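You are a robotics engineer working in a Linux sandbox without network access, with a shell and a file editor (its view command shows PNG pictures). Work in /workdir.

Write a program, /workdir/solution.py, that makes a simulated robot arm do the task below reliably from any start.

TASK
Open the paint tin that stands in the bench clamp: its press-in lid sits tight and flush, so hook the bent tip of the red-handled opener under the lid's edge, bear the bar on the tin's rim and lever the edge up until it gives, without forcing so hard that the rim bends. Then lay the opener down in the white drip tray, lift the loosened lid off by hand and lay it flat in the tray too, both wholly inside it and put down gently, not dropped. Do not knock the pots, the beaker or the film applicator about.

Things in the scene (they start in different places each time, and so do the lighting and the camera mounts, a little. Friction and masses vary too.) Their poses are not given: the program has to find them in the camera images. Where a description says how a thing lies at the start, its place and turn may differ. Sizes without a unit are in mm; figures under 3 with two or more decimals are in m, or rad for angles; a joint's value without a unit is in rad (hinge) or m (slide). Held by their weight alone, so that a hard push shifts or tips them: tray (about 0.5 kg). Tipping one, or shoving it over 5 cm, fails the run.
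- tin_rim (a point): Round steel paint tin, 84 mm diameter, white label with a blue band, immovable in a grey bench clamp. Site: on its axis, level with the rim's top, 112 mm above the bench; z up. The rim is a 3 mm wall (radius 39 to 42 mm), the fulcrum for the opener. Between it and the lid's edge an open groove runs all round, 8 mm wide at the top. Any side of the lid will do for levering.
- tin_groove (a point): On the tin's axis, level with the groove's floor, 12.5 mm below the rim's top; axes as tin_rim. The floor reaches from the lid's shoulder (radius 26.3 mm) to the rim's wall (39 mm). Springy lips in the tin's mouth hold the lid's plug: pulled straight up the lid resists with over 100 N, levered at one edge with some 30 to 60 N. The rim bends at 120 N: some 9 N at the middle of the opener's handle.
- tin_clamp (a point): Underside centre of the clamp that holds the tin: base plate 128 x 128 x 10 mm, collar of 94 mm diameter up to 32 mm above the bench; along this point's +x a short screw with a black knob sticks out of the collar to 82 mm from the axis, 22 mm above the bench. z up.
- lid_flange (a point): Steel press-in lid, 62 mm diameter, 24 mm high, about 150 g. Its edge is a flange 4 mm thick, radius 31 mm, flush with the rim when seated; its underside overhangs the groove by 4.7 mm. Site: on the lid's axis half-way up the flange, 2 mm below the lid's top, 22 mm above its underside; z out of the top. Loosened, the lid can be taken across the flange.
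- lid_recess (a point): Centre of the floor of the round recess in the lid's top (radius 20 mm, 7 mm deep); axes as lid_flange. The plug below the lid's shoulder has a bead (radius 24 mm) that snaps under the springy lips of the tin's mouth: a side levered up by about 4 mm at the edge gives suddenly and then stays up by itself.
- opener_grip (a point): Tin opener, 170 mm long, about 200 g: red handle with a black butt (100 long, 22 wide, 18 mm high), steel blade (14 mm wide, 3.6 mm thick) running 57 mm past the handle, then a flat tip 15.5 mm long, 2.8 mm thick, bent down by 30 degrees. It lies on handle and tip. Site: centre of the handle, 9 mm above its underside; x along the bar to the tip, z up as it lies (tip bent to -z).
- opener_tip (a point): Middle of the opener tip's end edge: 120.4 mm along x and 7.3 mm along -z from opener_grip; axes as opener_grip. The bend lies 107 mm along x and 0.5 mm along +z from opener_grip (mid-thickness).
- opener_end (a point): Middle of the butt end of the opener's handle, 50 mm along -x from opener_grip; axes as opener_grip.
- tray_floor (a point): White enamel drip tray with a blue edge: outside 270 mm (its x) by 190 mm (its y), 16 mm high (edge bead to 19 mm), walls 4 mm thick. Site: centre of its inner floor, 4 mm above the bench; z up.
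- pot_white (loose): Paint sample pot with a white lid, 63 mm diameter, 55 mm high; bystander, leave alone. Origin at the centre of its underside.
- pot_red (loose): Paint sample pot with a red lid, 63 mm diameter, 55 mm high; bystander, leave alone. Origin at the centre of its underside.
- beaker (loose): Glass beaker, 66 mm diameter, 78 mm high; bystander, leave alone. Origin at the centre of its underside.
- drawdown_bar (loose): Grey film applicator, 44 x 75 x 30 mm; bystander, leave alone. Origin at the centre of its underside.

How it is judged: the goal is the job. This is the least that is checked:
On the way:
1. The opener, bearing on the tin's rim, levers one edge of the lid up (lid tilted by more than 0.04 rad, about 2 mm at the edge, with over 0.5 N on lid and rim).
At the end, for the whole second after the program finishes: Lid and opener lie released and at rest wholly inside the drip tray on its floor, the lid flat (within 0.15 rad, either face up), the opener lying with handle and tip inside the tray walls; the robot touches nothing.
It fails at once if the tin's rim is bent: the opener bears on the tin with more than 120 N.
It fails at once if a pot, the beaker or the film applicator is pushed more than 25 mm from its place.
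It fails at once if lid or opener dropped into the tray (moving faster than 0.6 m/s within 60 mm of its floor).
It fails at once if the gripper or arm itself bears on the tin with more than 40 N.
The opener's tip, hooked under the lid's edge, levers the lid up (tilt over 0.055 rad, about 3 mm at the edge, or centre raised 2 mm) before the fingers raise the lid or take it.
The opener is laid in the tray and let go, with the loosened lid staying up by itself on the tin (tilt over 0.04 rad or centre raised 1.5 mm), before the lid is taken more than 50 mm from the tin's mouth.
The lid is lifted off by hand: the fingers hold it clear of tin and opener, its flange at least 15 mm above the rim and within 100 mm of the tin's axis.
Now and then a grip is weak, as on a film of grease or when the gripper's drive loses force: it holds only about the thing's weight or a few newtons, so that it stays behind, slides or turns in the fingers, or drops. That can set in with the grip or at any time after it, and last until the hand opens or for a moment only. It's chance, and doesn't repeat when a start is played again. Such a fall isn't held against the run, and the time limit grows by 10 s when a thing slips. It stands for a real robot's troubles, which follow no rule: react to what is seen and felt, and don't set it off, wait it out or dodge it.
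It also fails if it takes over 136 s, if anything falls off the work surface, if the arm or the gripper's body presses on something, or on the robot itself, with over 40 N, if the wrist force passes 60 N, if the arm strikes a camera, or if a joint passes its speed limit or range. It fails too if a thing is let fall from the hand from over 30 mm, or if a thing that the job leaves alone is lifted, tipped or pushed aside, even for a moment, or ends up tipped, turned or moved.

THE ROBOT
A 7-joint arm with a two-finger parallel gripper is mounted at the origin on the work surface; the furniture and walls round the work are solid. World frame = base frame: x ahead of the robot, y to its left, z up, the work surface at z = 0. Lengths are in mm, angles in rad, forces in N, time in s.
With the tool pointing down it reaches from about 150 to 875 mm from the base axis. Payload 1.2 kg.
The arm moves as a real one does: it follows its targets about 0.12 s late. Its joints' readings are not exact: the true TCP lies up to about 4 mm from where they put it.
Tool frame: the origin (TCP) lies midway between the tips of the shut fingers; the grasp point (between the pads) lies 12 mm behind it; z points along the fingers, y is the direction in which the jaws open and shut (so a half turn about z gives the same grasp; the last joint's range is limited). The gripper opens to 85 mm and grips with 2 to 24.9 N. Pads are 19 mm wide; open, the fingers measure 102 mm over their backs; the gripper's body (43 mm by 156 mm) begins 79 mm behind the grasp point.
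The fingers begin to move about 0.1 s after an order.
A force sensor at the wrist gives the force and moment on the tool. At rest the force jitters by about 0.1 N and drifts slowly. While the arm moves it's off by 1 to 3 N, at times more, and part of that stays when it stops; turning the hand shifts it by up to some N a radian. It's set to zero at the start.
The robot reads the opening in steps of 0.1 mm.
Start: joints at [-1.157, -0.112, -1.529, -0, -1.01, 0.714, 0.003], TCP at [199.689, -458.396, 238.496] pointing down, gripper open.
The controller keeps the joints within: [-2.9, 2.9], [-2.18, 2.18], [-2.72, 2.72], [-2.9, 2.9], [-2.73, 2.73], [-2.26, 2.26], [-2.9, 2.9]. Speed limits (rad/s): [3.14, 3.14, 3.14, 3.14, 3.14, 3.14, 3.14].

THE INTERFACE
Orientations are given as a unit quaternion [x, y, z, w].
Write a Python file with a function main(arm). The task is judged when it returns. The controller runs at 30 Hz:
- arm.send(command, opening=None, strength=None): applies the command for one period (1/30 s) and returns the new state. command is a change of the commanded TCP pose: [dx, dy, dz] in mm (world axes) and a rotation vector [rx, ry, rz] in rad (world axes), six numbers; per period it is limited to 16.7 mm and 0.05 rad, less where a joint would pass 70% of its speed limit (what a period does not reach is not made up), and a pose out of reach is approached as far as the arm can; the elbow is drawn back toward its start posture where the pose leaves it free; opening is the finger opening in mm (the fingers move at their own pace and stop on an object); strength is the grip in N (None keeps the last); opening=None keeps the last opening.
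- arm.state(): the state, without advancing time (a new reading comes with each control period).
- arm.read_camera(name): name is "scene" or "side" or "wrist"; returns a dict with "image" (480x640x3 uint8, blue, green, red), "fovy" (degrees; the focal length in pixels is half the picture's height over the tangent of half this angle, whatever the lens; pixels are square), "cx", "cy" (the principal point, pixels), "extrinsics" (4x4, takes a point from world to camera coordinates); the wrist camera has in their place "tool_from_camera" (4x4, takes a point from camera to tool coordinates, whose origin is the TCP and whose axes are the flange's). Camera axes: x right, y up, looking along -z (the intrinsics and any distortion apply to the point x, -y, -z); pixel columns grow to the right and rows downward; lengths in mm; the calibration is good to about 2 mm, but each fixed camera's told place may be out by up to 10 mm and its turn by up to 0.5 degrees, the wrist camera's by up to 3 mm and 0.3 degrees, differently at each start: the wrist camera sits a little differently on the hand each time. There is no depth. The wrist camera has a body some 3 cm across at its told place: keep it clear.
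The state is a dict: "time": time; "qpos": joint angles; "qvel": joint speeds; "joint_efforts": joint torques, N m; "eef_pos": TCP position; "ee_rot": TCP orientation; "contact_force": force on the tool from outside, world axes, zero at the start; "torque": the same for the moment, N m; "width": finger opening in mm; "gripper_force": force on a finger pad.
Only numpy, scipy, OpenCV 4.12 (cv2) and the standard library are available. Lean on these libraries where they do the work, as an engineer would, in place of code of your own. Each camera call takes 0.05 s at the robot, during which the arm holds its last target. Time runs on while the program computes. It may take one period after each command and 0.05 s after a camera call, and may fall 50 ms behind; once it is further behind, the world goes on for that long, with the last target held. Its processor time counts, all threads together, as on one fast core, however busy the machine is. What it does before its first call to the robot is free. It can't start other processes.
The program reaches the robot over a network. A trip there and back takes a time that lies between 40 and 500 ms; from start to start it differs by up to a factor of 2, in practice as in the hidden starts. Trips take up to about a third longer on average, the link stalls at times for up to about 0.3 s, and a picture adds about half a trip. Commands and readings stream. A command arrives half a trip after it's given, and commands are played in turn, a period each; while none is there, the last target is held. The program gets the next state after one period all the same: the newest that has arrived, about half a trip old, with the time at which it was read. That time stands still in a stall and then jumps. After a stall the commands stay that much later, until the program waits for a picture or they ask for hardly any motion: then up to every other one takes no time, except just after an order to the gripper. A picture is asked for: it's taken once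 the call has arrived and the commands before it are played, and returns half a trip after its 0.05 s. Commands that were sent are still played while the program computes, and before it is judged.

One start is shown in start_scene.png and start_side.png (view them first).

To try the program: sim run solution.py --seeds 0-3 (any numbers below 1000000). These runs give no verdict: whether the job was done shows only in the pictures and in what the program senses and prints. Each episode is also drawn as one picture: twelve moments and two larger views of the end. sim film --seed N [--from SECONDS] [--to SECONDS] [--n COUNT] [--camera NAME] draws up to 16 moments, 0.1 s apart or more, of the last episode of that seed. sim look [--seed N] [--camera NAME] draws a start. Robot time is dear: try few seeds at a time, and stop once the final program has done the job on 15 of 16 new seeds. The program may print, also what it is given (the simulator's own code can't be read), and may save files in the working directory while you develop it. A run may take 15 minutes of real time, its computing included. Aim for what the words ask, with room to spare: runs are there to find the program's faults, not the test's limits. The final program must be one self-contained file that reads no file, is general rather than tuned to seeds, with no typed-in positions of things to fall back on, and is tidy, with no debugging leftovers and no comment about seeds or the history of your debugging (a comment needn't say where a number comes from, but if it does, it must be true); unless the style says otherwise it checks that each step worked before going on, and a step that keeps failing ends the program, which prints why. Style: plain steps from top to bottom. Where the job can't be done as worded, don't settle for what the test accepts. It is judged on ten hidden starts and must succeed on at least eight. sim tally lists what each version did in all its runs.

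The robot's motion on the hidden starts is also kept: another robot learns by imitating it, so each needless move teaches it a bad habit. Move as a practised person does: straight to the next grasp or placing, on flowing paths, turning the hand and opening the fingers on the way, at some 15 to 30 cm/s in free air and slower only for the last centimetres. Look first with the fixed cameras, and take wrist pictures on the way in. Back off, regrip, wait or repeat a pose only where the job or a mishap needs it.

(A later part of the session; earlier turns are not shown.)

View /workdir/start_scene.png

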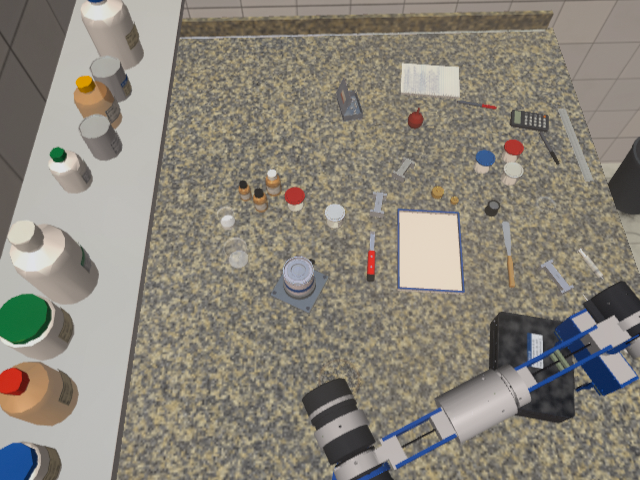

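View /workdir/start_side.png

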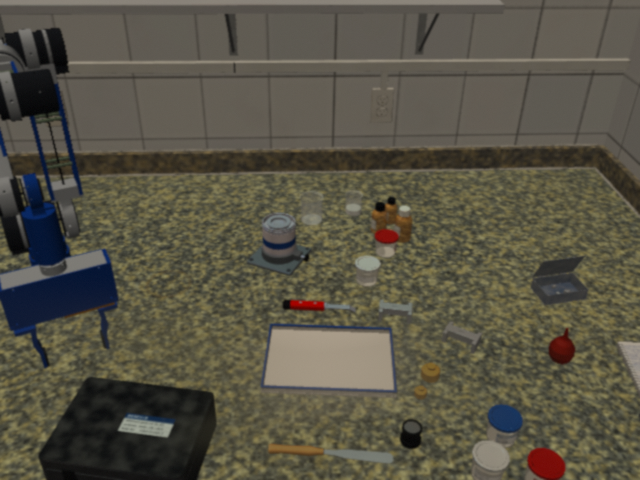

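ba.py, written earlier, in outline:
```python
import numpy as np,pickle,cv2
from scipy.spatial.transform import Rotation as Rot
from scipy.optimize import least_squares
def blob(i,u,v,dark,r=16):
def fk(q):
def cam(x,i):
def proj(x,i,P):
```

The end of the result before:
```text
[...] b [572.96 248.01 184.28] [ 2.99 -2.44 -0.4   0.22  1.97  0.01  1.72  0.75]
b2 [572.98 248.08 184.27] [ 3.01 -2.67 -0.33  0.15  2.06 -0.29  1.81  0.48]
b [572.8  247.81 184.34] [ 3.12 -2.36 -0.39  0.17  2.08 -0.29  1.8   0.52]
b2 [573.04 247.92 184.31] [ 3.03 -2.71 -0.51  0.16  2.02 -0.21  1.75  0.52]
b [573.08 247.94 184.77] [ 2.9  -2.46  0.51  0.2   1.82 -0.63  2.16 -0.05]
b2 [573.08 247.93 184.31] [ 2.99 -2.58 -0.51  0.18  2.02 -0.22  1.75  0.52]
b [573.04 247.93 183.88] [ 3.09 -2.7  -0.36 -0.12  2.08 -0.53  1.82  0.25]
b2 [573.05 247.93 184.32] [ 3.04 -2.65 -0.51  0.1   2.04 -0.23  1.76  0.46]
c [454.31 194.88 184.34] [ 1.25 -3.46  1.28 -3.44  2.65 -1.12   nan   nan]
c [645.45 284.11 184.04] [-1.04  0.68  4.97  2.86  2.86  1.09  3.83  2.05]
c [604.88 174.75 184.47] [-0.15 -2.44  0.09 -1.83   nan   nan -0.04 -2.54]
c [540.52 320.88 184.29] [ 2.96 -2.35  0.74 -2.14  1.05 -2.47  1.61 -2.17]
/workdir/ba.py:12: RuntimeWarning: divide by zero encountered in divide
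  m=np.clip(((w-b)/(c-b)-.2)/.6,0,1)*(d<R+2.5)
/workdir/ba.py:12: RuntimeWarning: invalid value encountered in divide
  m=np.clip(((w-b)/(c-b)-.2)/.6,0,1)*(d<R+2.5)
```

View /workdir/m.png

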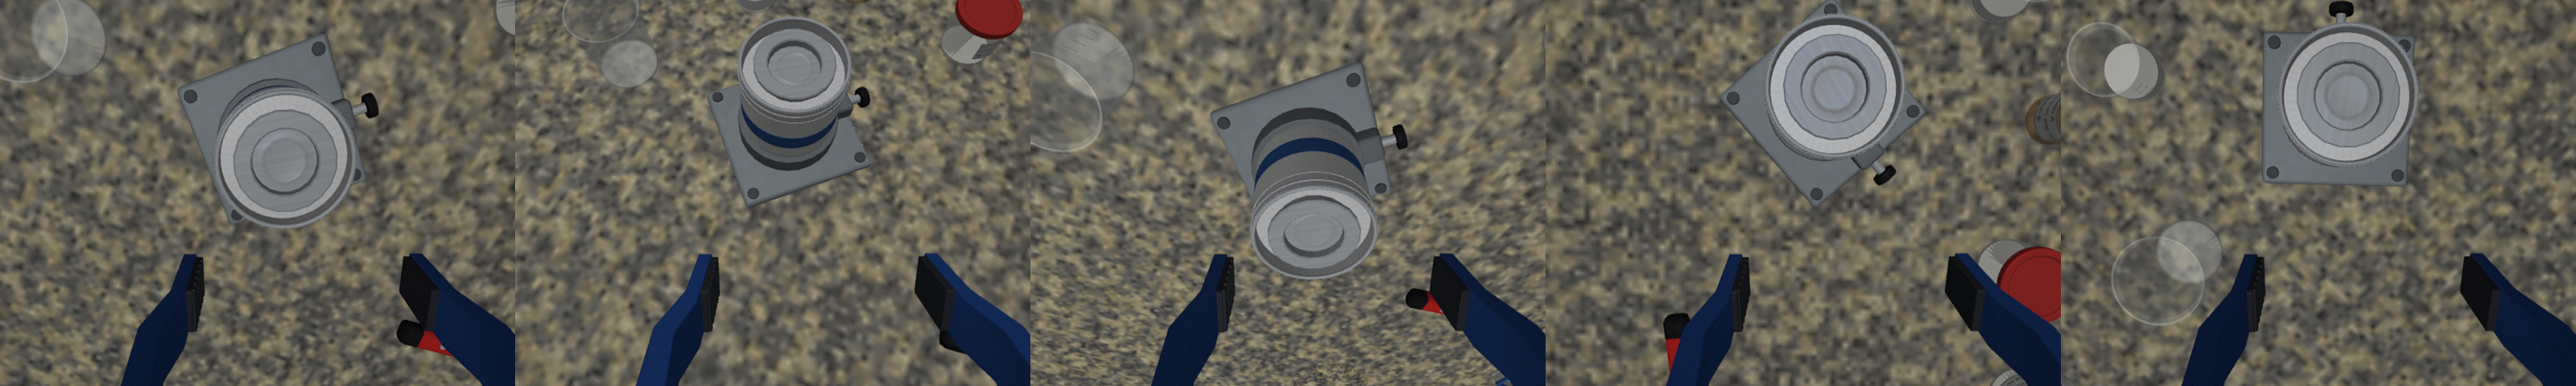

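```bash
cd /workdir; cat > an3.py <<'E'
import ba,ba2,pickle,numpy as np,cv2
from ba import *
p1=ba.pics;O1=list(O)
log,pics=pickle.load(open('data/ex2.pkl','rb'))
t0=pics[1][2]['time']
for l in log:
    if t0<l[0]['time']<t0+7: print(round(l[0]['time'],2),l[0]['eef_pos'][1].round(2),l[1][1].round(2),l[0]['qvel'][0].round(3),end=' | ')
allp=p1+pics;ba.pics=allp;ba2.pics=allp;ba2.S=[np.zeros(7)]*40
P=o.x[14:].reshape(-1,3)[2:]
O2=[q for q in O1 if q[0] in(1,2,7)]
for i,ks in [(7,(2,3)),(14,(0,1,2)),(15,(2,3)),(16,(0,1,3)),(17,(1,2,3))]:
    i+=9;ba.RR[i]=8
    for k in range(4):
        uv=proj(o.x,i,P[k]);b=uv
        if not(20<uv[0]<620 and 20<uv[1]<460): continue
        for _ in range(4): b=blob(i,round(b[0]),round(b[1]),0)if np.isfinite(b[0]) else b
        im=allp[i][1]['image'][...,1].astype(float)
        ring=[im[int(b[1]+11*np.sin(a)),int(b[0]+11*np.cos(a))] for a in np.arange(0,6.28,.4)]
        if np.percentile(ring,85)-np.percentile(ring,15)<14 and im[int(b[1]),int(b[0])]<np.median(ring)*.7: O2.append((i,k+2,*b));print(i,k,np.round(b))
ba2.O=O2
e=1e-7
for a in [(e,e,e,e),(.1,e,e,e),(.1,.01,e,e),(.1,e,e,.0003)]: ba2.run(*a)
E
python3 an3.py
```

```text
5.67 247.89 249.92 -0.0 | 5.67 247.89 250.57 -0.0 | 5.67 247.89 251.58 -0.0 | 5.7 247.89 252.89 -0.0 | 5.73 247.89 254.42 -0.001 | 5.77 247.89 256.12 -0.001 | 5.86 247.9 257.91 -0.002 | 5.89 247.88 259.73 -0.001 | 5.92 247.88 261.52 -0.0 | 5.96 247.89 263.22 -0.0 | 5.99 247.91 264.75 0.001 | 6.03 247.93 266.06 -0.0 | 6.06 247.93 267.07 -0.0 | 6.06 247.93 267.72 -0.0 | 6.09 247.93 267.96 -0.001 | 6.12 247.95 267.79 0.0 | 6.16 247.97 267.33 0.002 | 6.21 248.04 266.6 0.003 | 6.24 248.1 265.65 0.002 | 6.28 248.19 264.51 0.003 | 6.31 248.29 263.22 0.008 | 6.35 248.57 261.82 0.091 | 6.38 250.11 260.34 0.093 | 6.42 253.24 258.82 0.116 | 6.47 257.13 257.3 0.134 | 6.5 259.6 255.83 0.128 | 6.53 262.1 254.42 0.135 | 6.57 264.67 253.13 0.135 | 6.58 265.25 251.99 0.134 | 6.6 267.2 251.04 0.097 | 6.63 268.54 250.31 0.03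 | 6.67 268.48 249.85 -0.007 | 6.7 268.26 249.68 -0.007 | 6.75 268.0 249.68 -0.019 | 6.78 267.49 249.68 -0.042 | 6.82 266.42 249.68 -0.063 | 6.83 265.75 249.68 -0.07 | 6.87 264.31 249.68 -0.078 | 6.9 262.74 249.68 -0.085 | 6.93 261.03 249.68 -0.091 | 6.98 258.37 249.68 -0.093 | 7.63 249.41 249.68 -0.006 | 7.67 249.27 249.68 -0.007 | 7.7 249.15 249.68 -0.006 | 7.73 249.03 249.68 -0.006 | 7.76 248.96 249.68 -0.003 | 7.79 248.9 249.68 -0.004 | 7.83 248.84 249.68 -0.003 | 7.86 248.81 249.68 -0.0 | 7.88 248.81 249.68 0.0 | 8.63 248.85 249.68 -0.001 | 8.66 248.84 249.45 0.001 | 8.69 248.84 248.8 0.0 | 8.72 248.85 247.78 0.0 | 8.76 248.83 246.48 -0.0 | 8.8 248.84 244.95 -0.001 | 8.83 248.83 243.25 -0.0 | 8.87 248.84 241.46 0.0 | 8.91 248.83 239.64 -0.001 | 8.94 248.84 237.85 0.001 | 8.97 248.84 236.15 -0.001 | 9.01 248.84 234.62 -0.0 | 9.03 248.84 233.31 0.0 | 9.07 248.83 232.3 -0.0 | 9.1 248.84 231.65 -0.001 | 9.13 248.83 231.41 -0.002 | 9.15 248.82 231.58 -0.003 | 9.15 248.82 232.04 -0.003 | 9.17 248.8 232.77 -0.011 | 9.2 248.38 233.72 -0.048 | 9.23 246.94 234.86 -0.084 | 9.27 245.2 236.15 -0.092 | 9.35 240.48 237.55 -0.105 | 9.38 238.46 239.03 -0.107 | 9.44 234.99 240.55 -0.103 | 9.45 234.49 242.07 -0.103 | 9.45 234.49 243.54 -0.103 | 9.54 229.13 244.95 -0.101 | 9.57 227.17 246.24 -0.071 | 9.61 225.1 247.38 0.023 | 9.64 225.03 248.33 -0.01 | 9.67 226.41 249.06 0.025 | 9.69 227.76 249.52 0.071 | 9.72 229.03 249.68 0.062 | 9.76 230.32 249.68 0.063 | 9.79 231.61 249.68 0.065 | 9.8 231.92 249.68 0.063 | 9.83 233.17 249.68 0.065 | 9.87 234.45 249.68 0.066 | 9.9 235.73 249.68 0.067 | 9.94 237.49 249.68 0.08 | 9.97 239.29 249.68 0.093 | 10.62 246.72 249.68 -0.011 | 10.65 246.57 249.68 0.0 | 10.68 246.65 249.68 0.003 | 10.72 246.71 249.68 0.003 | 10.75 246.76 249.68 0.002 | 10.78 246.78 249.68 0.002 | 10.82 246.79 249.68 0.0 | 10.84 246.77 249.68 0.0 | 10.88 246.77 249.68 -0.001 | 11.49 246.61 249.68 -0.001 | 11.53 246.6 249.79 -0.0 | 11.56 246.6 250.08 -0.001 | 11.59 246.59 250.53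 0.002 | 11.65 246.59 251.11 -0.001 | 11.68 246.59 251.79 0.001 | 11.72 246.58 252.55 -0.0 | 11.76 246.58 253.35 -0.0 | 11.79 246.58 254.16 -0.0 | 11.82 246.59 254.96 0.001 | 11.86 246.57 255.71 -0.002 | 11.87 246.58 256.39 0.0 | 11.9 246.58 256.97 -0.001 | 11.93 246.57 257.42 -0.001 | 11.97 246.57 257.72 0.0 | 11.98 246.58 257.82 -0.0 | 12.0 246.58 257.75 0.0 | 12.03 246.61 257.54 0.0 | 12.07 246.6 257.22 0.001 | 12.1 246.86 256.79 -0.0 | 12.18 248.77 256.29 0.001 | 12.22 249.62 255.71 -0.0 | 12.24 250.27 255.09 0.001 | 12.26 250.73 254.43 0.003 | 12.29 251.6 253.75 0.001 | 12.32 252.48 253.08 0.003 | 12.36 253.35 252.42 0.004 | 12.4 254.52 251.79 0.009 | 12.43 255.09 251.22 0.007 | 12.47 255.24 250.71 0.006 | 12.5 255.3 250.29 0.006 | 12.55 255.36 249.96 0.007 | 12.58 255.4 249.76 0.004 | 12.62 255.46 249.68 0.003 | 16 2 [236. 120.]
16 3 [395.  61.]
23 0 [295. 240.]
/workdir/ba.py:12: RuntimeWarning: divide by zero encountered in divide
  m=np.clip(((w-b)/(c-b)-.2)/.6,0,1)*(d<R+2.5)
/workdir/ba.py:12: RuntimeWarning: invalid value encountered in divide
  m=np.clip(((w-b)/(c-b)-.2)/.6,0,1)*(d<R+2.5)
Traceback (most recent call last):
  File "/workdir/an3.py", line 18, in <module>
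    ring=[im[int(b[1]+11*np.sin(a)),int(b[0]+11*np.cos(a))] for a in np.arange(0,6.28,.4)]
             ~~~^^^^^^^^^^^^^^^^^^^
ValueError: cannot convert float NaN to integer
```

```bash
cd /workdir; sed -i 's/^        im=allp/        if not np.isfinite(b[0]): continue\n        im=allp/; /^    if t0</d; /^for l in log/d' an3.py; python3 an3.py 2>/dev/null
```

```text
16 2 [236. 120.]
16 3 [395.  61.]
23 0 [295. 240.]
24 1 [435. 234.]
24 2 [240. 153.]
24 3 [401.  99.]
25 1 [336. 241.]
25 3 [456. 138.]
26 0 [418. 218.]
26 2 [263. 214.]
26 3 [265.  52.]
--- 1e-07 1e-07 1e-07 1e-07 43.1
[-2.49  1.57  1.89] [ 0.05  0.05 -0.49] [-0.   -0.21 -0.18 -0.01  0.07  0.04 -0.5 ] k 0.0 f -0.0 [-0. -0.] [ 0. -0.  0.  0.  0. -0. -0.] 1.4061883673384134e-06
[[-0.08 -0.02  0.07  0.01  0.09 -0.52 -0.53 -0.25 -0.39 -0.4   0.58  1.09  1.35 -0.19 -0.12  0.2  -0.4  -0.47]
 [ 0.3   0.27 -0.24 -0.21 -0.11  0.07  0.04 -0.07 -0.18  0.04  0.13  0.02  0.26 -0.53 -0.01 -0.25  0.16  0.32]]
[ 33.72 106.82 108.   107.55 107.2 ] [600.04 262.49  11.11]
--- 0.1 1e-07 1e-07 1e-07 42.8
[-2.46  1.53  1.65] [ 0.05  0.02 -0.49] [-0.   -0.21 -0.17 -0.01  0.07  0.03 -0.5 ] k 0.016 f -0.0 [-0. -0.] [ 0. -0. -0.  0. -0. -0. -0.] 1.48821218010342e-06
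[[-0.08 -0.02  0.07  0.02  0.13 -0.5  -0.59 -0.26 -0.36 -0.38  0.57  1.12  1.33 -0.18 -0.12  0.15 -0.39 -0.46]
 [ 0.34  0.24 -0.28 -0.19 -0.11  0.07  0.1  -0.09 -0.26  0.1   0.13  0.03  0.29 -0.52 -0.06 -0.21  0.21  0.23]]
[ 33.7  106.77 107.98 107.44 107.08] [600.03 262.48  11.12]
--- 0.1 0.01 1e-07 1e-07 40.7
[-2.76  1.43  2.55] [-0.02  0.04 -0.49] [-0.   -0.14 -0.1  -0.05  0.09  0.05 -0.49] k 0.033 f -0.012 [-0.4  -1.23] [-0.  0.  0. -0. -0. -0.  0.] 1.3461897566616221e-06
[[-0.06 -0.01  0.05  0.01  0.17 -0.44 -0.55 -0.31 -0.41 -0.36  0.46  1.07  1.32 -0.19 -0.14  0.17 -0.34 -0.42]
 [ 0.34  0.11 -0.27 -0.09 -0.16 -0.04  0.04 -0.05 -0.3   0.12  0.04  0.12  0.33 -0.4  -0.01 -0.15  0.15  0.24]]
[ 33.9  107.58 108.88 108.07 107.74] [600.66 262.26  11.3 ]
--- 0.1 1e-07 1e-07 0.0003 28.4
[-2.5   0.92  1.12] [-0.04 -0.11 -0.48] [-0.    0.13 -0.14  0.02  0.05 -0.11 -0.48] k 0.058 f -0.0 [-0.  0.] [ 0. -0.  0.  0. -0. -0. -0.] 0.19315326473075056
[[ 0.17  0.2  -0.13 -0.16  0.33 -0.26 -0.14 -0.24 -0.45 -0.5   0.34  0.94  0.7  -0.16 -0.25  0.18 -0.26 -0.28]
 [ 0.34  0.01 -0.27 -0.01  0.2  -0.04  0.15  0.21 -0.06 -0.3   0.   -0.24 -0.06 -0.29 -0.04  0.03  0.35 -0.02]]
[ 33.53 106.84 107.97 107.32 106.76] [602.51 263.8   11.33]
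```

```bash
cd /workdir; cat > fing.py <<'E'
import numpy as np,pickle,cv2
from scipy.optimize import least_squares
np.set_printoptions(precision=2,suppress=True,linewidth=160)
log,pics=pickle.load(open('data/ex1.pkl','rb'))
c=pics[0][1];f=240/np.tan(np.radians(c['fovy'])/2);T=c['tool_from_camera']
def cross(p,rising=True):
    p=p.astype(float);h=(p.max()+max(p.min(),0))/2
    i=np.nonzero(p>h)[0]; a,b=i[0],i[-1]
    return a-(p[a]-h)/(p[a]-p[a-1]), b+(p[b]-h)/(p[b]-p[b+1])
for n,cc,s in pics:
    im=cc['image'].astype(float);B=np.maximum(im[...,0]-im[...,2],0);w=s['width'];out=[]
    for sg in(-1,1):
        u=int(378+sg*(w/2+5)*2.98)
        col=B[305:324,u-3:u+4].mean(1);col=np.r_[col,0];top=305+cross(col)[0]
        for r in (319,):
          a,b=cross(B[r,u-20:u+20] if w>5 else np.r_[0,B[r,u-11:u+12],0]);o=u-20 if w>5 else u-12
          out+=[top,a+o,b+o]
    print(n,w,np.array(out))
ims=np.mean([pics[i][1]['image'] for i in (0,5,6)],0)
z=lambda x,y:cv2.resize(np.clip(ims[y:y+120,x:x+80]*2.5,0,255).astype(np.uint8),None,fx=10,fy=10,interpolation=cv2.INTER_CUBIC)
cv2.imwrite('m.png',np.hstack([z(200,305),z(480,305)]))
E
python3 fing.py
```

View /workdir/m.png

```text
o150 84.58800000000001 [316.15 227.32 243.04 315.24 511.27 526.93]
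o70 50.046 [315.89 278.71 293.98 315.6  459.48 475.31]
o30 50.046 [315.73 278.63 294.05 315.5  459.38 475.3 ]
t1 0.456 [315.58 351.68 367.77 315.55 385.71 401.71]
t2 29.982000000000003 [315.82 308.47 323.85 315.66 429.   445.28]
t3 84.58800000000001 [315.88 227.17 242.81 314.99 511.25 527.11]
t4 84.58800000000001 [316.16 227.45 242.91 315.24 510.94 527.04]
t5 69.99600000000001 [315.73 248.68 264.68 315.16 489.1  505.29]
t6 69.99600000000001 [315.57 248.8  264.57 314.86 489.5  505.53]
```

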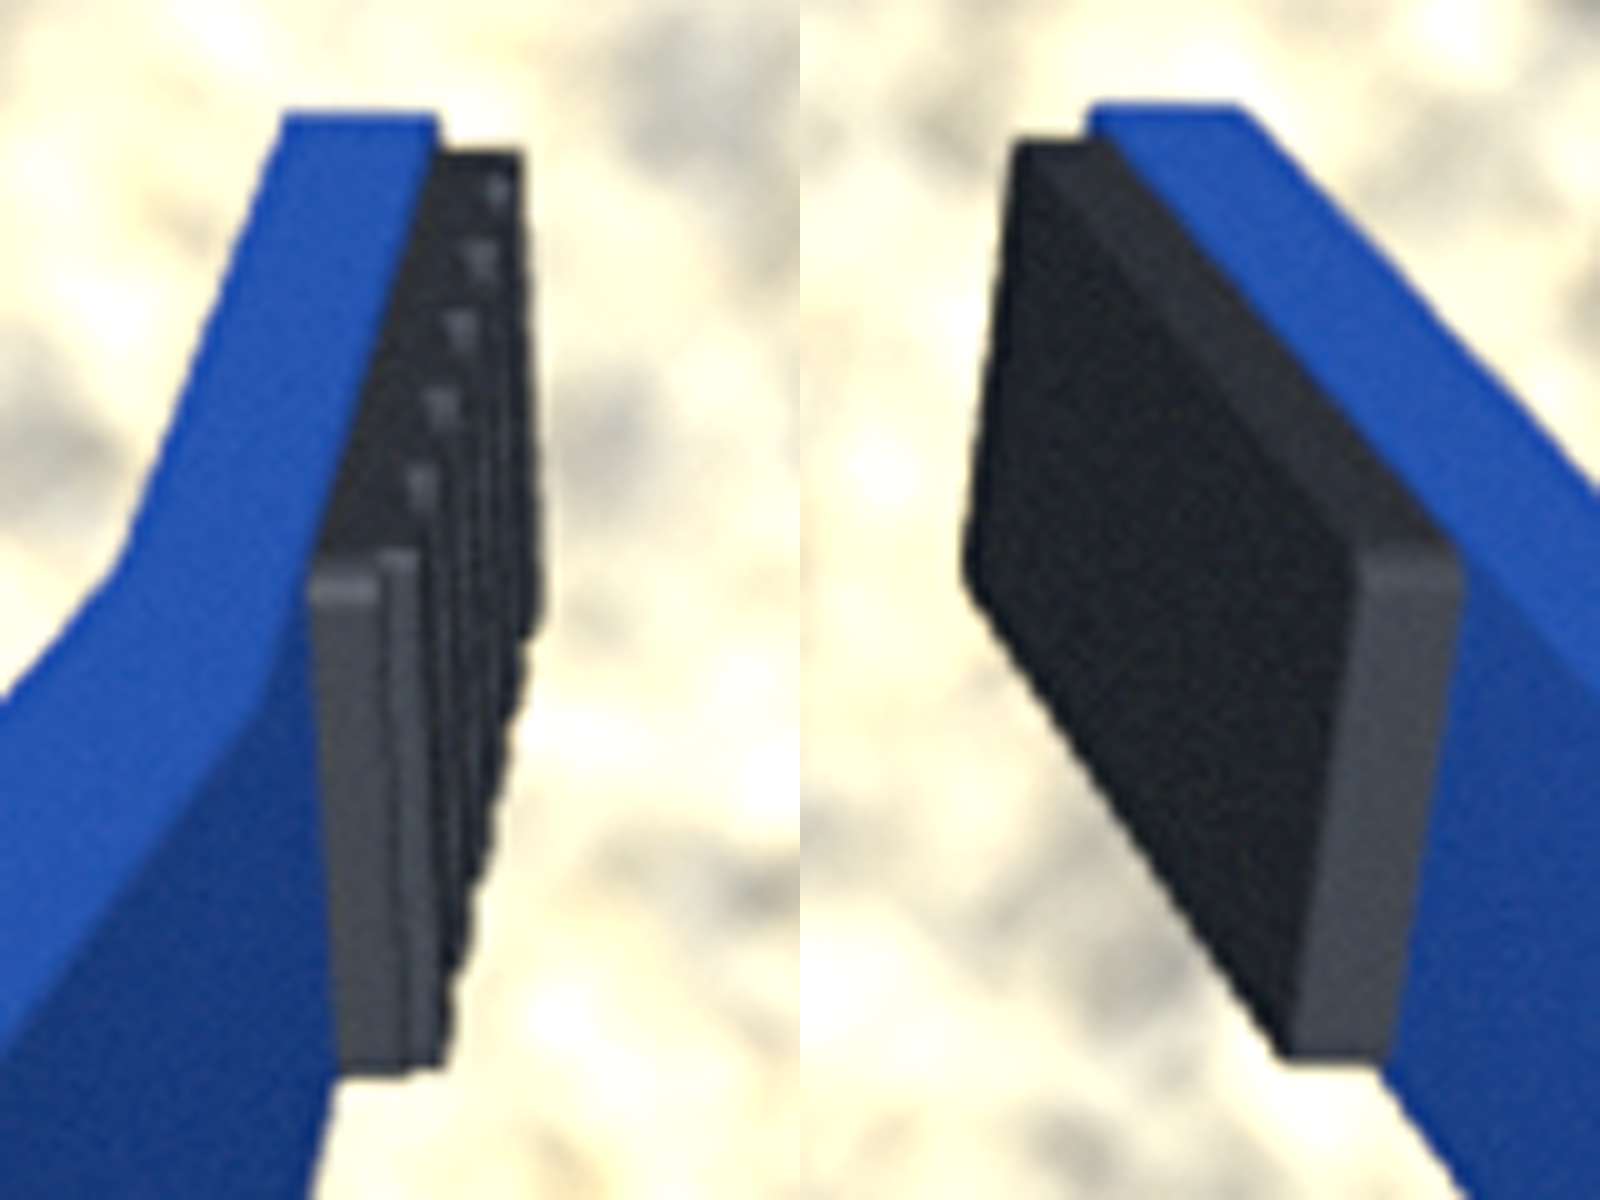

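```bash
cd /workdir; for s in $(seq 30 69); do sim look --seed $s >/dev/null; done
cat > lib.py <<'E'
import cv2
import numpy as np
from scipy.ndimage import gaussian_filter1d, map_coordinates
from scipy.optimize import least_squares
from scipy.spatial.transform import Rotation

cv2.setNumThreads(1)
DEG = np.pi / 180
UP = np.array([0.0, 0.0, 1.0])


def along(heading):
    return np.array([np.cos(heading), np.sin(heading), 0.0])


def wrap(angle, period=2 * np.pi):
    return (angle + period / 2) % period - period / 2


def azimuth(point):
    return np.arctan2(point[1], point[0])


def turned(heading, pitch=0.0, roll=0.0):
    return Rotation.from_euler("ZYX", [heading, pitch, roll]).as_matrix()


def ring(radius, z, angles):
    return np.column_stack([radius * np.cos(angles), radius * np.sin(angles), np.full(len(angles), z)])


class View:
    def __init__(self, shot, rot, origin):
        self.image = shot["image"].astype(np.float32)
        self.focal = 240 / np.tan(shot["fovy"] * DEG / 2)
        self.centre = np.array([shot["cx"], shot["cy"]])
        self.rot, self.origin = rot, origin

    def pixels(self, points):
        p = (points - self.origin) @ self.rot
        return self.centre + self.focal * p[..., :2] * [1, -1] / -p[..., 2:]

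    def on_level(self, pixels, z):
        p = (np.asarray(pixels, float) - self.centre) * [1, -1] / self.focal
        rays = np.concatenate([p, -np.ones_like(p[..., :1])], -1) @ self.rot.T
        return self.origin + rays * (z - self.origin[2]) / rays[..., 2:]

    def red(self):
        b, g, r = cv2.split(self.image)
        return (r - np.maximum(g, b)) / (r + 10)

    def blue(self):
        b, g, r = cv2.split(self.image)
        return (b - r) / (b + 20)

    def grey(self):
        return cv2.cvtColor(self.image, cv2.COLOR_BGR2GRAY)


def sample(channel, pixels):
    return map_coordinates(channel, [pixels[..., 1], pixels[..., 0]], order=1, mode="nearest")


def patches(mask, least):
    count, labels, stats, _ = cv2.connectedComponentsWithStats(mask.astype(np.uint8))
    for i in range(1, count):
        x, y, w, h, area = stats[i]
        if area >= least:
            yield np.argwhere(labels[y:y + h, x:x + w] == i)[:, ::-1] + [x, y]


def footprint(points):
    (x, y), (a, b), angle = cv2.minAreaRect(points[:, :2].astype(np.float32))
    return np.array([x, y, points[0, 2]]), max(a, b), min(a, b), (angle + 90 * (b > a)) * DEG


def spot_tray(view):
    edge = cv2.morphologyEx((view.blue() > 0.25).astype(np.uint8), cv2.MORPH_CLOSE, np.ones((3, 3)))
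    for patch in patches(edge, 150):
        centre, length, width, heading = footprint(view.on_level(patch, 17))
        if abs(length - 272) < 25 and abs(width - 192) < 25:
            return centre * [1, 1, 0], wrap(heading, np.pi)


def spot_opener(view):
    grey = view.grey()
    for patch in patches(view.red() > 0.38, 60):
        points = view.on_level(patch, 14)
        centre, length, width, _ = footprint(points)
        if 66 < length < 100 and 14 < width < 38 and np.hypot(*centre[:2]) < 850:
            axis = np.linalg.svd(points - points.mean(0), full_matrices=False)[2][0]
            ends = [sample(grey, view.pixels(centre + np.outer(s * (length / 2 + np.arange(4, 12)), axis))).mean() for s in (1, -1)]
            axis = axis if ends[0] > ends[1] else -axis
            return centre * [1, 1, 0] - 8 * axis + 9 * UP, azimuth(axis)


BAND = 64.0
def spot_tin(view):
    blue = np.clip(view.blue(), 0, 0.5)
    fronts = view.on_level(np.argwhere(blue > 0.25)[:, ::-1], BAND)
    fronts = fronts[np.hypot(*fronts[:, :2].T) < 900]
    facing = np.arctan2(*(view.origin - fronts)[:, 1::-1].T)[:, None] + np.linspace(-1.2, 1.2, 9)
    arcs = 42 * np.stack([np.cos(facing), np.sin(facing), 0 * facing], -1)
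    axes = fronts - arcs[:, 4]
    on, above, below = (sample(blue, view.pixels(axes[:, None] + arcs + dz * UP)) for dz in (0, 24, -24))
    score = np.sort(on - np.maximum(above, below), 1)[:, :6].mean(1)
    if len(score) and score.max() > 0.1:
        return axes[score.argmax()] * [1, 1, 0] + 112 * UP, score.max(), score[np.linalg.norm(axes-axes[score.argmax()],axis=1)>50].max()
E
cat > t1.py <<'E'
from lib import *
import pickle,glob,time
np.set_printoptions(precision=1,suppress=True,linewidth=160)
d=pickle.load(open(glob.glob('data/p0*')[0],'rb'));c=d['scene'];T=np.linalg.inv(c['extrinsics'])
for i in [1,2,3,4,5,6]+list(range(8,72)):
    v=View(dict(c,image=cv2.imread(f'pics/look_{i}.png')),T[:3,:3],T[:3,3]);t=time.time()
    tr,op,ti=spot_tray(v),spot_opener(v),spot_tin(v)
    if tr is None or op is None or ti is None: print(i,'FAIL',tr,op,ti);continue
    rel=(ti[0]-op[0])@turned(op[1]);rt=(op[0]-tr[0])@turned(tr[1])
    print(i-1 if i<7 else i-2,tr[0][:2],round(tr[1]/DEG),op[0][:2],round(op[1]/DEG),ti[0][:2],round(ti[1],2),round(ti[2],2),'tin rel',rel[:2],rt[:2],round(time.time()-t,3))
E
python3 t1.py
```

```text
0 [ 485.8 -266.3] -8 [475.3  18.1] -83 [593.3 260.1] 0.25 0.02 tin rel [-225.1  147.7] [-48.5 280.4] 0.02
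1 [ 552.6 -319.5] -3 [560.5 -43.8] -85 [626.1  92.9] 0.37 0.02 tin rel [-130.1   77.8] [ -8.3 275.7] 0.015
2 [ 529.  -165.5] 1 [452.4  37.2] 35 [655.4 153.7] 0.31 0.03 tin rel [233.2 -19.9] [-73.3 203.9] 0.014
3 [ 581.  -203.9] 6 [426.9 -35.2] 61 [612.2 199.3] 0.3 0.03 tin rel [294.9 -48.8] [-135.7  183.8] 0.013
4 [ 535.3 -220.7] -4 [457.1 -41.1] 100 [642.8 127.6] 0.24 0.01 tin rel [ 133.6 -212.3] [-91.4 173.3] 0.013
5 [ 504.4 -275.6] 7 [492.2 -92.5] 95 [512.9 127.9] 0.33 0.05 tin rel [217.7 -39.8] [ 10.5 183.2] 0.012
6 [ 510.3 -185.3] 6 [477.1  34.6] -133 [510.3 218.9] 0.19 0.02 tin rel [-157.1 -101.9] [ -8.7 222.3] 0.015
7 [ 525.3 -239.8] 1 [476.6   5.6] 50 [574.5 290.7] 0.26 0.03 tin rel [280.9 109.3] [-45.7 246. ] 0.013
8 [ 516.5 -324.3] -4 [ 532.  -157.4] 179 [562.5 140.9] 0.16 0.03 tin rel [ -23.3 -299. ] [  4.3 167.6] 0.012
9 [ 549.1 -309.6] 8 [446.7 -61.2] 89 [505.5 262.8] 0.31 0.04 tin rel [325.  -53.5] [-65.9 260.4] 0.012
10 [ 490.8 -302. ] 7 [549.   62.3] -62 [593.1 227.5] 0.18 0.02 tin rel [-124.6  117.1] [103.4 354.2] 0.014
11 [ 561.8 -214.5] 3 [514.2  -4.1] 77 [681.3 121. ] 0.36 0.02 tin rel [ 159.2 -135.1] [-36.5 212.6] 0.017
12 [ 584.8 -264.5] -2 [547.2 -17.2] -65 [503.1 268.8] 0.3 0.01 tin rel [-277.3   82.5] [-47.6 245.6] 0.012
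13 [ 478.6 -234. ] -3 [569.1 -57.2] 95 [588.8 278.1] 0.34 0.02 tin rel [332.4 -48. ] [ 79.9 181.8] 0.012
14 [ 543.6 -236.9] -1 [556.8  19.7] -43 [523.7 235.4] 0.17 0.03 tin rel [-170.3  136.4] [  6.6 256.8] 0.013
15 [ 541.7 -294.2] 7 [513.  -50.4] 153 [501.8 222.5] 0.31 0.04 tin rel [ 132.  -239.1] [  2.7 245.5] 0.013
16 [ 562.6 -238.8] 8 [540.7 -45.9] -158 [494.1 266.5] 0.3 0.02 tin rel [ -72.5 -307.3] [  4.2 194.1] 0.014
17 [ 525.1 -263. ] -13 [465.1 -67.3] 20 [516.4 221.3] 0.29 0.03 tin rel [147.  253.6] [-103.5  176.7] 0.012
18 [ 527.8 -271.5] -13 [508.1 -91.6] 42 [497.4 120.6] 0.15 0.03 tin rel [133.4 165.4] [-59.6 170.9] 0.011
19 [ 527.5 -328.4] -2 [ 462.4 -155.8] 102 [490.1 223.4] 0.3 0.03 tin rel [ 364.4 -108.4] [-69.8 170.8] 0.014
20 [ 540.4 -259.5] 6 [444.7 -23.3] -111 [665.6  98.1] 0.35 0.04 tin rel [-192.3  162.8] [-71.4 244.7] 0.013
21 [ 548.2 -296.2] 0 [ 418.8 -139.9] 28 [508.8 116.6] 0.32 0.02 tin rel [198.2 185.9] [-129.1  156.7] 0.016
24 FAIL (array([ 512.3, -323.5,    0. ]), 0.08321512879143333) (array([550.5,  25.8,   9. ]), np.float64(-3.087175820197612)) None
23 [ 572.8 -292.2] -7 [535.4   6.4] -142 [522.2 159.4] 0.19 0.03 tin rel [ -84.2 -128.4] [-73.2 292. ] 0.013
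24 [ 526.9 -311.1] 2 [565.6 -68.9] -96 [574.5 166.6] 0.33 0.07 tin rel [-235.2  -14. ] [ 48.2 240.6] 0.012
25 [ 434.9 -230.1] -4 [542.8 -49.5] 67 [533.7 214.2] 0.36 0.04 tin rel [239.  111.7] [ 96.4 187. ] 0.013
26 [ 553.6 -280.4] -5 [493.7 -13.6] -101 [564.  214.8] 0.35 0.03 tin rel [-237.8   24.2] [-84.7 260.1] 0.015
27 [ 468.6 -221.6] -5 [636.5 -89.8] 177 [591.8  69.3] 0.29 0.02 tin rel [  51.9 -157. ] [155.6 146.1] 0.013
28 [ 588.3 -281. ] -3 [ 569.2 -124.4] 171 [493.8 231.8] 0.17 0.02 tin rel [ 131.2 -339.6] [-28.1 155.2] 0.015
29 [ 552.1 -324.1] -7 [505.  -75.8] -102 [603.2  59.1] 0.32 0.02 tin rel [-152.9   66.8] [-76.8 240.8] 0.012
30 [ 529.1 -286.6] 4 [512.3  38.6] -64 [537.9 196.2] 0.31 0.03 tin rel [-130.3   92.4] [  7.1 325.5] 0.015
33 FAIL (array([ 520.6, -320. ,    0. ]), -0.23801549505197883) (array([ 506.5, -112.1,    9. ]), np.float64(-0.5285722863779866)) None
32 [ 437.5 -148.5] -1 [601.7 -21.5] 136 [647.4 139.3] 0.36 0.02 tin rel [  77.8 -147.9] [162.9 128.6] 0.014
33 [ 547.7 -248.3] 6 [478.6 -52.1] 81 [506.9 277.2] 0.27 0.02 tin rel [329.5  25.4] [-48.9 202.2] 0.014
36 FAIL (array([ 504.9, -324.1,    0. ]), 0.12584161862021448) (array([ 528.4, -145.4,    9. ]), np.float64(0.7572037478596677)) None
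35 [ 591.7 -327.5] -10 [ 444.8 -115.9] 104 [664.5  89. ] 0.36 0.02 tin rel [ 147.3 -261.9] [-180.1  184.1] 0.013
36 [ 559.8 -332.2] -7 [ 493.7 -108.5] -137 [515.4 180.5] 0.37 0.03 tin rel [-213.9 -195.5] [-91.9 214.4] 0.015
39 FAIL (array([ 510.1, -325.4,    0. ]), -0.22183665827169285) (array([ 555.9, -143.3,    9. ]), np.float64(-2.9770211064095764)) None
38 [ 460.6 -218.1] 0 [596.9 -30.1] -68 [587.  227.9] 0.41 0.02 tin rel [-242.5   88.7] [137.1 187.4] 0.016
39 [ 529.7 -334.8] -3 [ 577.6 -140. ] 74 [539.  207.9] 0.21 0.02 tin rel [324.6 130.9] [ 37.2 197.2] 0.013
40 [ 538.7 -343.3] -6 [424.8 -65. ] -84 [555.1  73.3] 0.3 0.03 tin rel [-124.5  143.5] [-144.4  263.8] 0.015
41 [ 431.5 -160.5] 8 [527.5  28.4] 40 [534.6 164.1] 0.3 0.01 tin rel [93.6 98.6] [121.8 173.3] 0.013
42 [ 604.4 -263.7] -7 [557.4 -78.5] 136 [635.8 122.2] 0.3 0.02 tin rel [  84.5 -198.2] [-69.4 178. ] 0.018
43 [ 405.4 -270.7] -15 [462.7 -48.1] 50 [633.  215.8] 0.19 0.03 tin rel [311.3  41.5] [ -4.2 229.8] 0.013
44 [ 466.9 -275.9] -14 [ 592.9 -130.1] 96 [641.9 148.8] 0.35 0.04 tin rel [272.4 -77.2] [ 88.  171.4] 0.015
45 [ 589.2 -221.1] -6 [470.9  35.1] -92 [590.6 114.4] 0.31 0.03 tin rel [-83.2 117.1] [-145.6  241.7] 0.014
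46 [ 494.3 -338.5] 1 [515.6 -33.4] -118 [662.5  43.5] 0.16 0.03 tin rel [-136.2   94.6] [ 27.9 304.6] 0.015
47 [ 402.6 -249.1] -4 [604.   17.4] -172 [584.9 207.3] 0.24 0.02 tin rel [  -6.5 -190.7] [180.9 280.9] 0.013
48 [ 570.  -268.9] -4 [526.4 -22.7] -93 [477.8 128.4] 0.21 0.03 tin rel [-148.   -57.5] [-60.5 242.6] 0.014
49 [ 528.1 -282.6] -2 [466.8 -13.6] -70 [551.4  67.7] 0.23 0.03 tin rel [-47.6 107.3] [-69.9 266.9] 0.012
50 [ 528.1 -191.5] 11 [614.8  23.9] -174 [585.8 156.7] 0.23 0.03 tin rel [  14.7 -135.1] [126.9 194.4] 0.014
51 [ 453.7 -154.9] 9 [522.5   6.6] -166 [495.6 220. ] 0.21 0.03 tin rel [ -25.9 -213.6] [ 92.3 149.3] 0.012
52 [ 520.5 -280.4] -11 [444.2  13.6] -42 [555.  156.4] 0.34 0.03 tin rel [-13.4 180.3] [-132.7  273.2] 0.015
53 [ 543.  -248.5] 3 [497.6 -28.8] -24 [548.8 245.3] 0.28 0.03 tin rel [-63.7 271.5] [-35.5 221.5] 0.012
54 [ 554.7 -332. ] -4 [490.2 -93.7] 123 [623.1 123.3] 0.38 0.04 tin rel [ 110.5 -229.3] [-81.2 233.1] 0.016
55 [ 587.9 -282.8] 11 [ 513.4 -120. ] -6 [514.  110.1] 0.14 0.04 tin rel [-25.  228.8] [-43.5 173.7] 0.012
56 [ 555.5 -273. ] 10 [517.1 -45.9] -37 [639.8 100.6] 0.36 0.06 tin rel [  8.7 190.9] [  0.1 230.4] 0.019
57 [ 533.5 -339.1] 0 [533.3 -94.1] -134 [646.8  20.9] 0.36 0.04 tin rel [-161.6    2. ] [  1.8 244.9] 0.013
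58 [ 527.2 -263.9] 0 [515.  -92.6] -9 [545. 269.] 0.34 0.02 tin rel [-27.3 361.8] [-11.8 171.3] 0.015
59 [ 561.6 -227. ] -12 [407.1 -36.6] -97 [480.1 122.4] 0.34 0.02 tin rel [-167.    52.3] [-191.4  153.2] 0.014
60 [ 507.3 -187.5] 1 [475.   76.1] -54 [672.2 128. ] 0.19 0.02 tin rel [ 74. 190.] [-29.3 263.9] 0.014
61 [ 503.9 -211.8] 0 [521.9 -52.5] 149 [433.4 262.2] 0.11 0.03 tin rel [ 237.4 -224.7] [ 19.1 159.2] 0.012
62 [ 548.3 -286.6] -5 [425.7  62.6] -95 [573.8 131. ] 0.34 0.03 tin rel [-80.3 141.9] [-153.9  336.6] 0.014
63 [ 472.1 -274.1] -8 [450.3 -22.2] -48 [488.8 179.9] 0.34 0.01 tin rel [-125.3  163.2] [-57.  246.3] 0.015
64 [ 548.5 -205.9] 2 [495.2 -46.7] 26 [592.8 224.6] 0.37 0.02 tin rel [205.1 202.6] [-48.  160.8] 0.015
65 [ 549.2 -342.5] 5 [ 486.1 -159.5] 105 [513.  186.6] 0.21 0.08 tin rel [ 326.8 -116.9] [-45.9 188.1] 0.014
66 [ 420.1 -241.2] -6 [ 526.5 -118.3] 175 [537.8  54.4] 0.26 0.02 tin rel [   4.4 -173. ] [ 92.5 133.7] 0.016
67 [ 567.6 -288.8] 1 [ 577.  -134.9] -170 [578.4   7.9] 0.28 0.03 tin rel [ -27.2 -140.2] [ 12.7 153.6] 0.014
68 [ 598.7 -209.9] -12 [511.2 -42.4] -15 [508.  166.5] 0.19 0.03 tin rel [-57.3 200.9] [-120.9  145.3] 0.014
69 [ 496.2 -328. ] 8 [ 413.9 -150.3] 12 [586.7 225. ] 0.22 0.04 tin rel [244.2 333.2] [-57.5 187.3] 0.013
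```

```bash
cd /workdir; python3 - <<'E'
s=open('lib.py').read()
s=s.replace('''    def blue(self):
        b, g, r = cv2.split(self.image)
''','''    def blue(self):
        b, g, r = cv2.split(self.image)
''')
s=s.replace('''class View:''','''def fixed_view(shot):
    pose = np.linalg.inv(shot["extrinsics"])
    view = View(shot, pose[:3, :3], pose[:3, 3])
    white = np.percentile(view.image[::3, ::3], 96, axis=(0, 1))
    view.image *= (white.mean() / white).astype(np.float32)
    return view


class View:''')
s+='''

def line(a, b, count):
    a, b = np.array(a, float), np.array(b, float)
    return np.linspace(a, b, count), np.tile((b - a) / np.linalg.norm(b - a), (count, 1))


def circle(radius, z, angles, sense=1):
    return ring(radius, z, angles), sense * ring(1, 0, angles + np.pi / 2)


DBG = []
def fit_pose(view, edges, rot, pos, spread, reaches, pivot=np.zeros(3)):
    """edges: (channel, points, tangents); the channel is brighter left of the tangent."""
    spread = np.array(spread, float)

    def place(x, points):
        return (Rotation.from_rotvec(x[3:] * spread[3:]).apply(points - pivot) + pivot + x[:3] * spread[:3]) @ rot.T + pos

    x = np.zeros(6)
    points = np.vstack([e[1] for e in edges])
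    tangents = np.vstack([e[2] for e in edges])
    group = np.concatenate([np.full(len(e[1]), i) for i, e in enumerate(edges)])
    for reach in reaches:
        pixels = view.pixels(place(x, points))
        ahead = view.pixels(place(x, points + 0.1 * tangents)) - pixels
        normals = ahead[:, ::-1] * [1, -1] / np.linalg.norm(ahead, axis=1, keepdims=True)
        steps = np.arange(-reach - 1, reach + 1.1, 0.5)
        probes = pixels[:, None] + steps[:, None] * normals[:, None]
        profiles = np.vstack([sample(e[0], probes[group == i]) for i, e in enumerate(edges)])
        slopes = gaussian_filter1d(profiles, 1.2, axis=1, order=1)
        peak = slopes[:, 1:-1].argmax(1) + 1
        a, b, c = (slopes[np.arange(len(peak)), peak + k] for k in (-1, 0, 1))
        inside = np.all((pixels > 3) & (pixels < [636, 476]), axis=1)
        found = inside & (b > 1.5) & (b >= a) & (b >= c)
        shift = steps[peak] + 0.25 * (a - c) / np.minimum(a - 2 * b + c, -1e-6)
        targets = pixels + shift[:, None] * normals

        def misses(x):
            return np.sum((view.pixels(place(x, points)) - targets) * normals, axis=1)

        for _ in range(3):
            miss = misses(x)
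            weight = found / (1 + (miss / (reach / 4)) ** 2) / max(1, reach / 3)
            slope = np.column_stack([misses(x + 0.01 * d) - miss for d in np.eye(6)]) / 0.01
            x = x - np.linalg.solve(slope.T @ (weight[:, None] * slope) + np.eye(6), slope.T @ (weight * miss) + x)
    matched = found & (np.abs(misses(x)) < 1.2)
    DBG.append((view, view.pixels(place(x, points)), targets, found, matched, group, misses(x)))
    return rot @ Rotation.from_rotvec(x[3:] * spread[3:]).as_matrix(), place(x, np.zeros(3)), matched.sum() / max(inside.sum(), 20)


def calibrate_wrist(shot, width):
    mount = shot["tool_from_camera"]
    view = View(shot, mount[:3, :3], mount[:3, 3])
    blue = np.maximum(view.image[..., 0] - view.image[..., 2], 0)
    edges = []
    for side in (1, -1):
        inner, outer = side * (width / 2 + 2.65), side * (width / 2 + 7.9)
        corners = [(-9.5, inner, -22), (-9.5, inner, -2), (-9.5, inner + side, 0), (-9.5, outer - side, 0), (-9.5, outer, -2), (-9.5, outer, -22)]
        for a, b in zip(corners[::2], corners[1::2]):
            edges.append((blue, *line(*(a, b)[::-side], 15)))
    rot, pos, share = fit_pose(view, edges, np.eye(3), np.zeros(3), [2, 2, 2, 1e-6, 1e-6, 0.003], (14, 6, 3, 2))
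    return rot.T @ view.rot, rot.T @ (view.origin - pos), share
'''
open('lib.py','w').write(s)
E
cat > dbg.py <<'E'
import cv2,numpy as np
def draw(d,k=3,pad=25,size=None):
    view,px,tg,found,matched,group,miss=d
    ins=np.all((px>0)&(px<[640,480]),1);
    if not ins.any(): ins[:]=True;px=np.clip(px,0,470)
    lo=np.clip(px[ins].min(0)-pad,0,None).astype(int);hi=(px[ins].max(0)+pad).astype(int)
    im=np.clip(view.image[lo[1]:hi[1],lo[0]:hi[0]]*1.3,0,255).astype(np.uint8)
    if size: k=size/max(im.shape[:2])
    im=cv2.resize(im,None,fx=k,fy=k,interpolation=cv2.INTER_CUBIC)
    for p,m in zip(px,matched): cv2.circle(im,tuple(((p-lo+.5)*k*16).astype(int).tolist()),20,(0,255,0) if m else (0,0,255),-1,cv2.LINE_AA,4)
    if size: im=cv2.copyMakeBorder(im,0,max(0,size-im.shape[0]),0,max(0,size-im.shape[1]),0)[:size,:size]
    return im
def stats(d):
    view,px,tg,found,matched,group,miss=d
    return ' '.join(f'{np.median(miss[(group==g)&found]):+.2f}({(matched&(group==g)).sum()})' if ((group==g)&found).any() else '-' for g in range(group.max()+1))
def sheet(ims,n,name='m.png'):
    ims=ims+[ims[0]*0]*(-len(ims)%n);cv2.imwrite(name,np.vstack([np.hstack(ims[i:i+n]) for i in range(0,len(ims),n)]))
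E
sed -i 's/v=View(dict(c,image=cv2.imread(f.pics\/look_{i}.png.)),T\[:3,:3\],T\[:3,3\])/v=fixed_view(dict(c,image=cv2.imread(f"pics\/look_{i}.png")))/' t1.py; python3 t1.py | awk '/FAIL/{print;next}{n=split($0,a,"]"); print $1, a[4]}' | cut -c1-16 | paste -sd' '
cat > t2.py <<'E'
from lib import *
from dbg import *
import pickle,time
np.set_printoptions(precision=2,suppress=True,linewidth=160)
log,pics=pickle.load(open('data/ex1.pkl','rb'))
for n,c,s in pics:
    t=time.time();r,o,sh=calibrate_wrist(c,s['width']);print(n,o-c['tool_from_camera'][:3,3],sh,stats(DBG[-1]),time.time()-t)
r,o,sh=calibrate_wrist(pics[1][1],pics[1][2]['width'])
def wv(i):
    n,c,s=pics[i];R=Rotation.from_quat(s['ee_rot']).as_matrix();return View(c,R@r,R@o+s['eef_pos'])
import ba
for i in (0,1,2):
    v=wv(i);print(spot_opener(v))
    P=v.on_level([q[2:] for q in ba.O if q[0]==i],18.2);print(P,np.linalg.norm(P[0]-P[1]))
v=wv(2);ax=(P[0]-P[1])/np.linalg.norm(P[0]-P[1])
tip=v.on_level([330,87.0],3.0);print('tip',(tip-P[0])@ax,(tip-P[1])@ax, 'bend',(v.on_level([331,110],11.3)-P[0])@ax,'redfront',(v.on_level([335,250],17)-P[0])@ax,'butt',(v.on_level([341,464],18)-P[0])@ax)
v=wv(5)
for z in range(50,85,5): print(z,v.on_level([322,167.2],z),v.on_level([322,182.6],z))
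print(v.on_level([323.2,67],112))
E
python3 t2.py
```

```text
0  0.25 0.01 tin 1  0.38 0.03 tin 2  0.31 0.02 tin 3  0.3 0.02 tin  4  0.24 0.01 tin 5  0.34 0.05 tin 6  0.19 0.02 tin 7  0.25 0.03 tin 8  0.2 0.03 tin  9  0.31 0.04 tin 10  0.23 0.02 ti 11  0.36 0.01 ti 12  0.3 0.01 tin 13  0.34 0.02 ti 14  0.19 0.02 ti 15  0.31 0.04 ti 16  0.29 0.02 ti 17  0.33 0.05 ti 18  0.18 0.02 ti 19  0.3 0.03 tin 20  0.34 0.02 ti 21  0.32 0.02 ti 22  0.17 0.04 ti 23  0.23 0.01 ti 24  0.33 0.04 ti 25  0.35 0.04 ti 26  0.35 0.03 ti 27  0.28 0.02 ti 28  0.17 0.02 ti 29  0.33 0.02 ti 30  0.3 0.02 tin 33 FAIL (array([ 32  0.37 0.02 ti 33  0.27 0.02 ti 34  0.21 0.02 ti 35  0.36 0.02 ti 36  0.37 0.03 ti 39 FAIL (array([ 38  0.41 0.02 ti 39  0.21 0.02 ti 40  0.3 0.04 tin 41  0.3 0.0 tin  42  0.3 0.02 tin 43  0.24 0.02 ti 44  0.35 0.03 ti 45  0.32 0.04 ti 46  0.18 0.03 ti 47  0.24 0.02 ti 48  0.23 0.05 ti 49  0.23 0.03 ti 50  0.26 0.02 ti 51  0.21 0.03 ti 52  0.34 0.02 ti 53  0.27 0.02 ti 54  0.37 0.03 ti 55  0.16 0.04 ti 56  0.35 0.06 ti 57  0.36 0.04 ti 58  0.34 0.01 ti 59  0.34 0.02 ti 60  0.18 0.02 ti 61  0.11 0.03 ti 62  0.33 0.03 ti 63  0.35 0.01 ti 64  0.37 0.02 ti 65  0.21 0.08 ti 66  0.26 0.02 ti 67  0.3 0.03 tin 68  0.19 0.03 ti 69  0.22 0.03 ti
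o150 [-3.13 -3.33  0.  ] 0.3333333333333333 -0.01(15) - - - - +0.03(15) 0.006777048110961914
o70 [-3.16 -3.33  0.  ] 0.3333333333333333 -0.02(15) - - - - +0.00(15) 0.005682706832885742
o30 [-3.12 -3.36  0.  ] 0.3333333333333333 -0.02(15) - - - - +0.06(15) 0.005301952362060547
t1 [ 0.79 -4.61  0.  ] 0.26666666666666666 +0.31(6) - - -1.04(8) - -0.27(10) 0.00533604621887207
t2 [-2.78 -3.5  -2.43] 0.34444444444444444 -0.07(13) - - - -0.11(5) +0.08(13) 0.005143880844116211
t3 [-3.08 -3.33  0.  ] 0.3333333333333333 -0.01(15) - - - - +0.01(15) 0.0051996707916259766
t4 [-3.16 -3.31 -0.  ] 0.3333333333333333 +0.00(15) - - - - +0.02(15) 0.005371809005737305
t5 [-3.14 -3.36 -0.18] 0.4777777777777778 +0.03(15) +0.01(13) - -2.43(0) - +0.02(15) 0.005887508392333984
t6 [-3.05 -3.34  0.  ] 0.3333333333333333 +0.02(15) - - - - +0.02(15) 0.005227088928222656
(array([481.89,  17.2 ,   9.  ]), np.float64(-1.4455464436083763))
[[484.96  -8.81  18.2 ]
 [480.67  24.96  18.2 ]] 34.040399621872446
(array([481.05,  19.21,   9.  ]), np.float64(-1.43890340322903))
[[484.3   -6.82  18.2 ]
 [479.88  26.9   18.2 ]] 34.00970139535681
(array([481.  ,  19.99,   9.  ]), np.float64(-1.4396891693068627))
[[484.32  -6.43  18.2 ]
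 [479.84  27.3   18.2 ]] 34.02464915283999
tip 94.60655671473341 128.6312058675734 bend 80.50368837449658 redfront 20.890558486576655 butt -57.86861336336067
50 [582.52 240.71  50.  ] [574.08 232.93  50.  ]
55 [580.34 238.59  55.  ] [572.05 230.95  55.  ]
60 [578.16 236.47  60.  ] [570.03 228.98  60.  ]
65 [575.98 234.35  65.  ] [568. 227.  65.]
70 [573.8  232.23  70.  ] [565.97 225.02  70.  ]
75 [571.62 230.11  75.  ] [563.95 223.04  75.  ]
80 [569.44 227.99  80.  ] [561.92 221.07  80.  ]
[603.44 257.69 112.  ]
```

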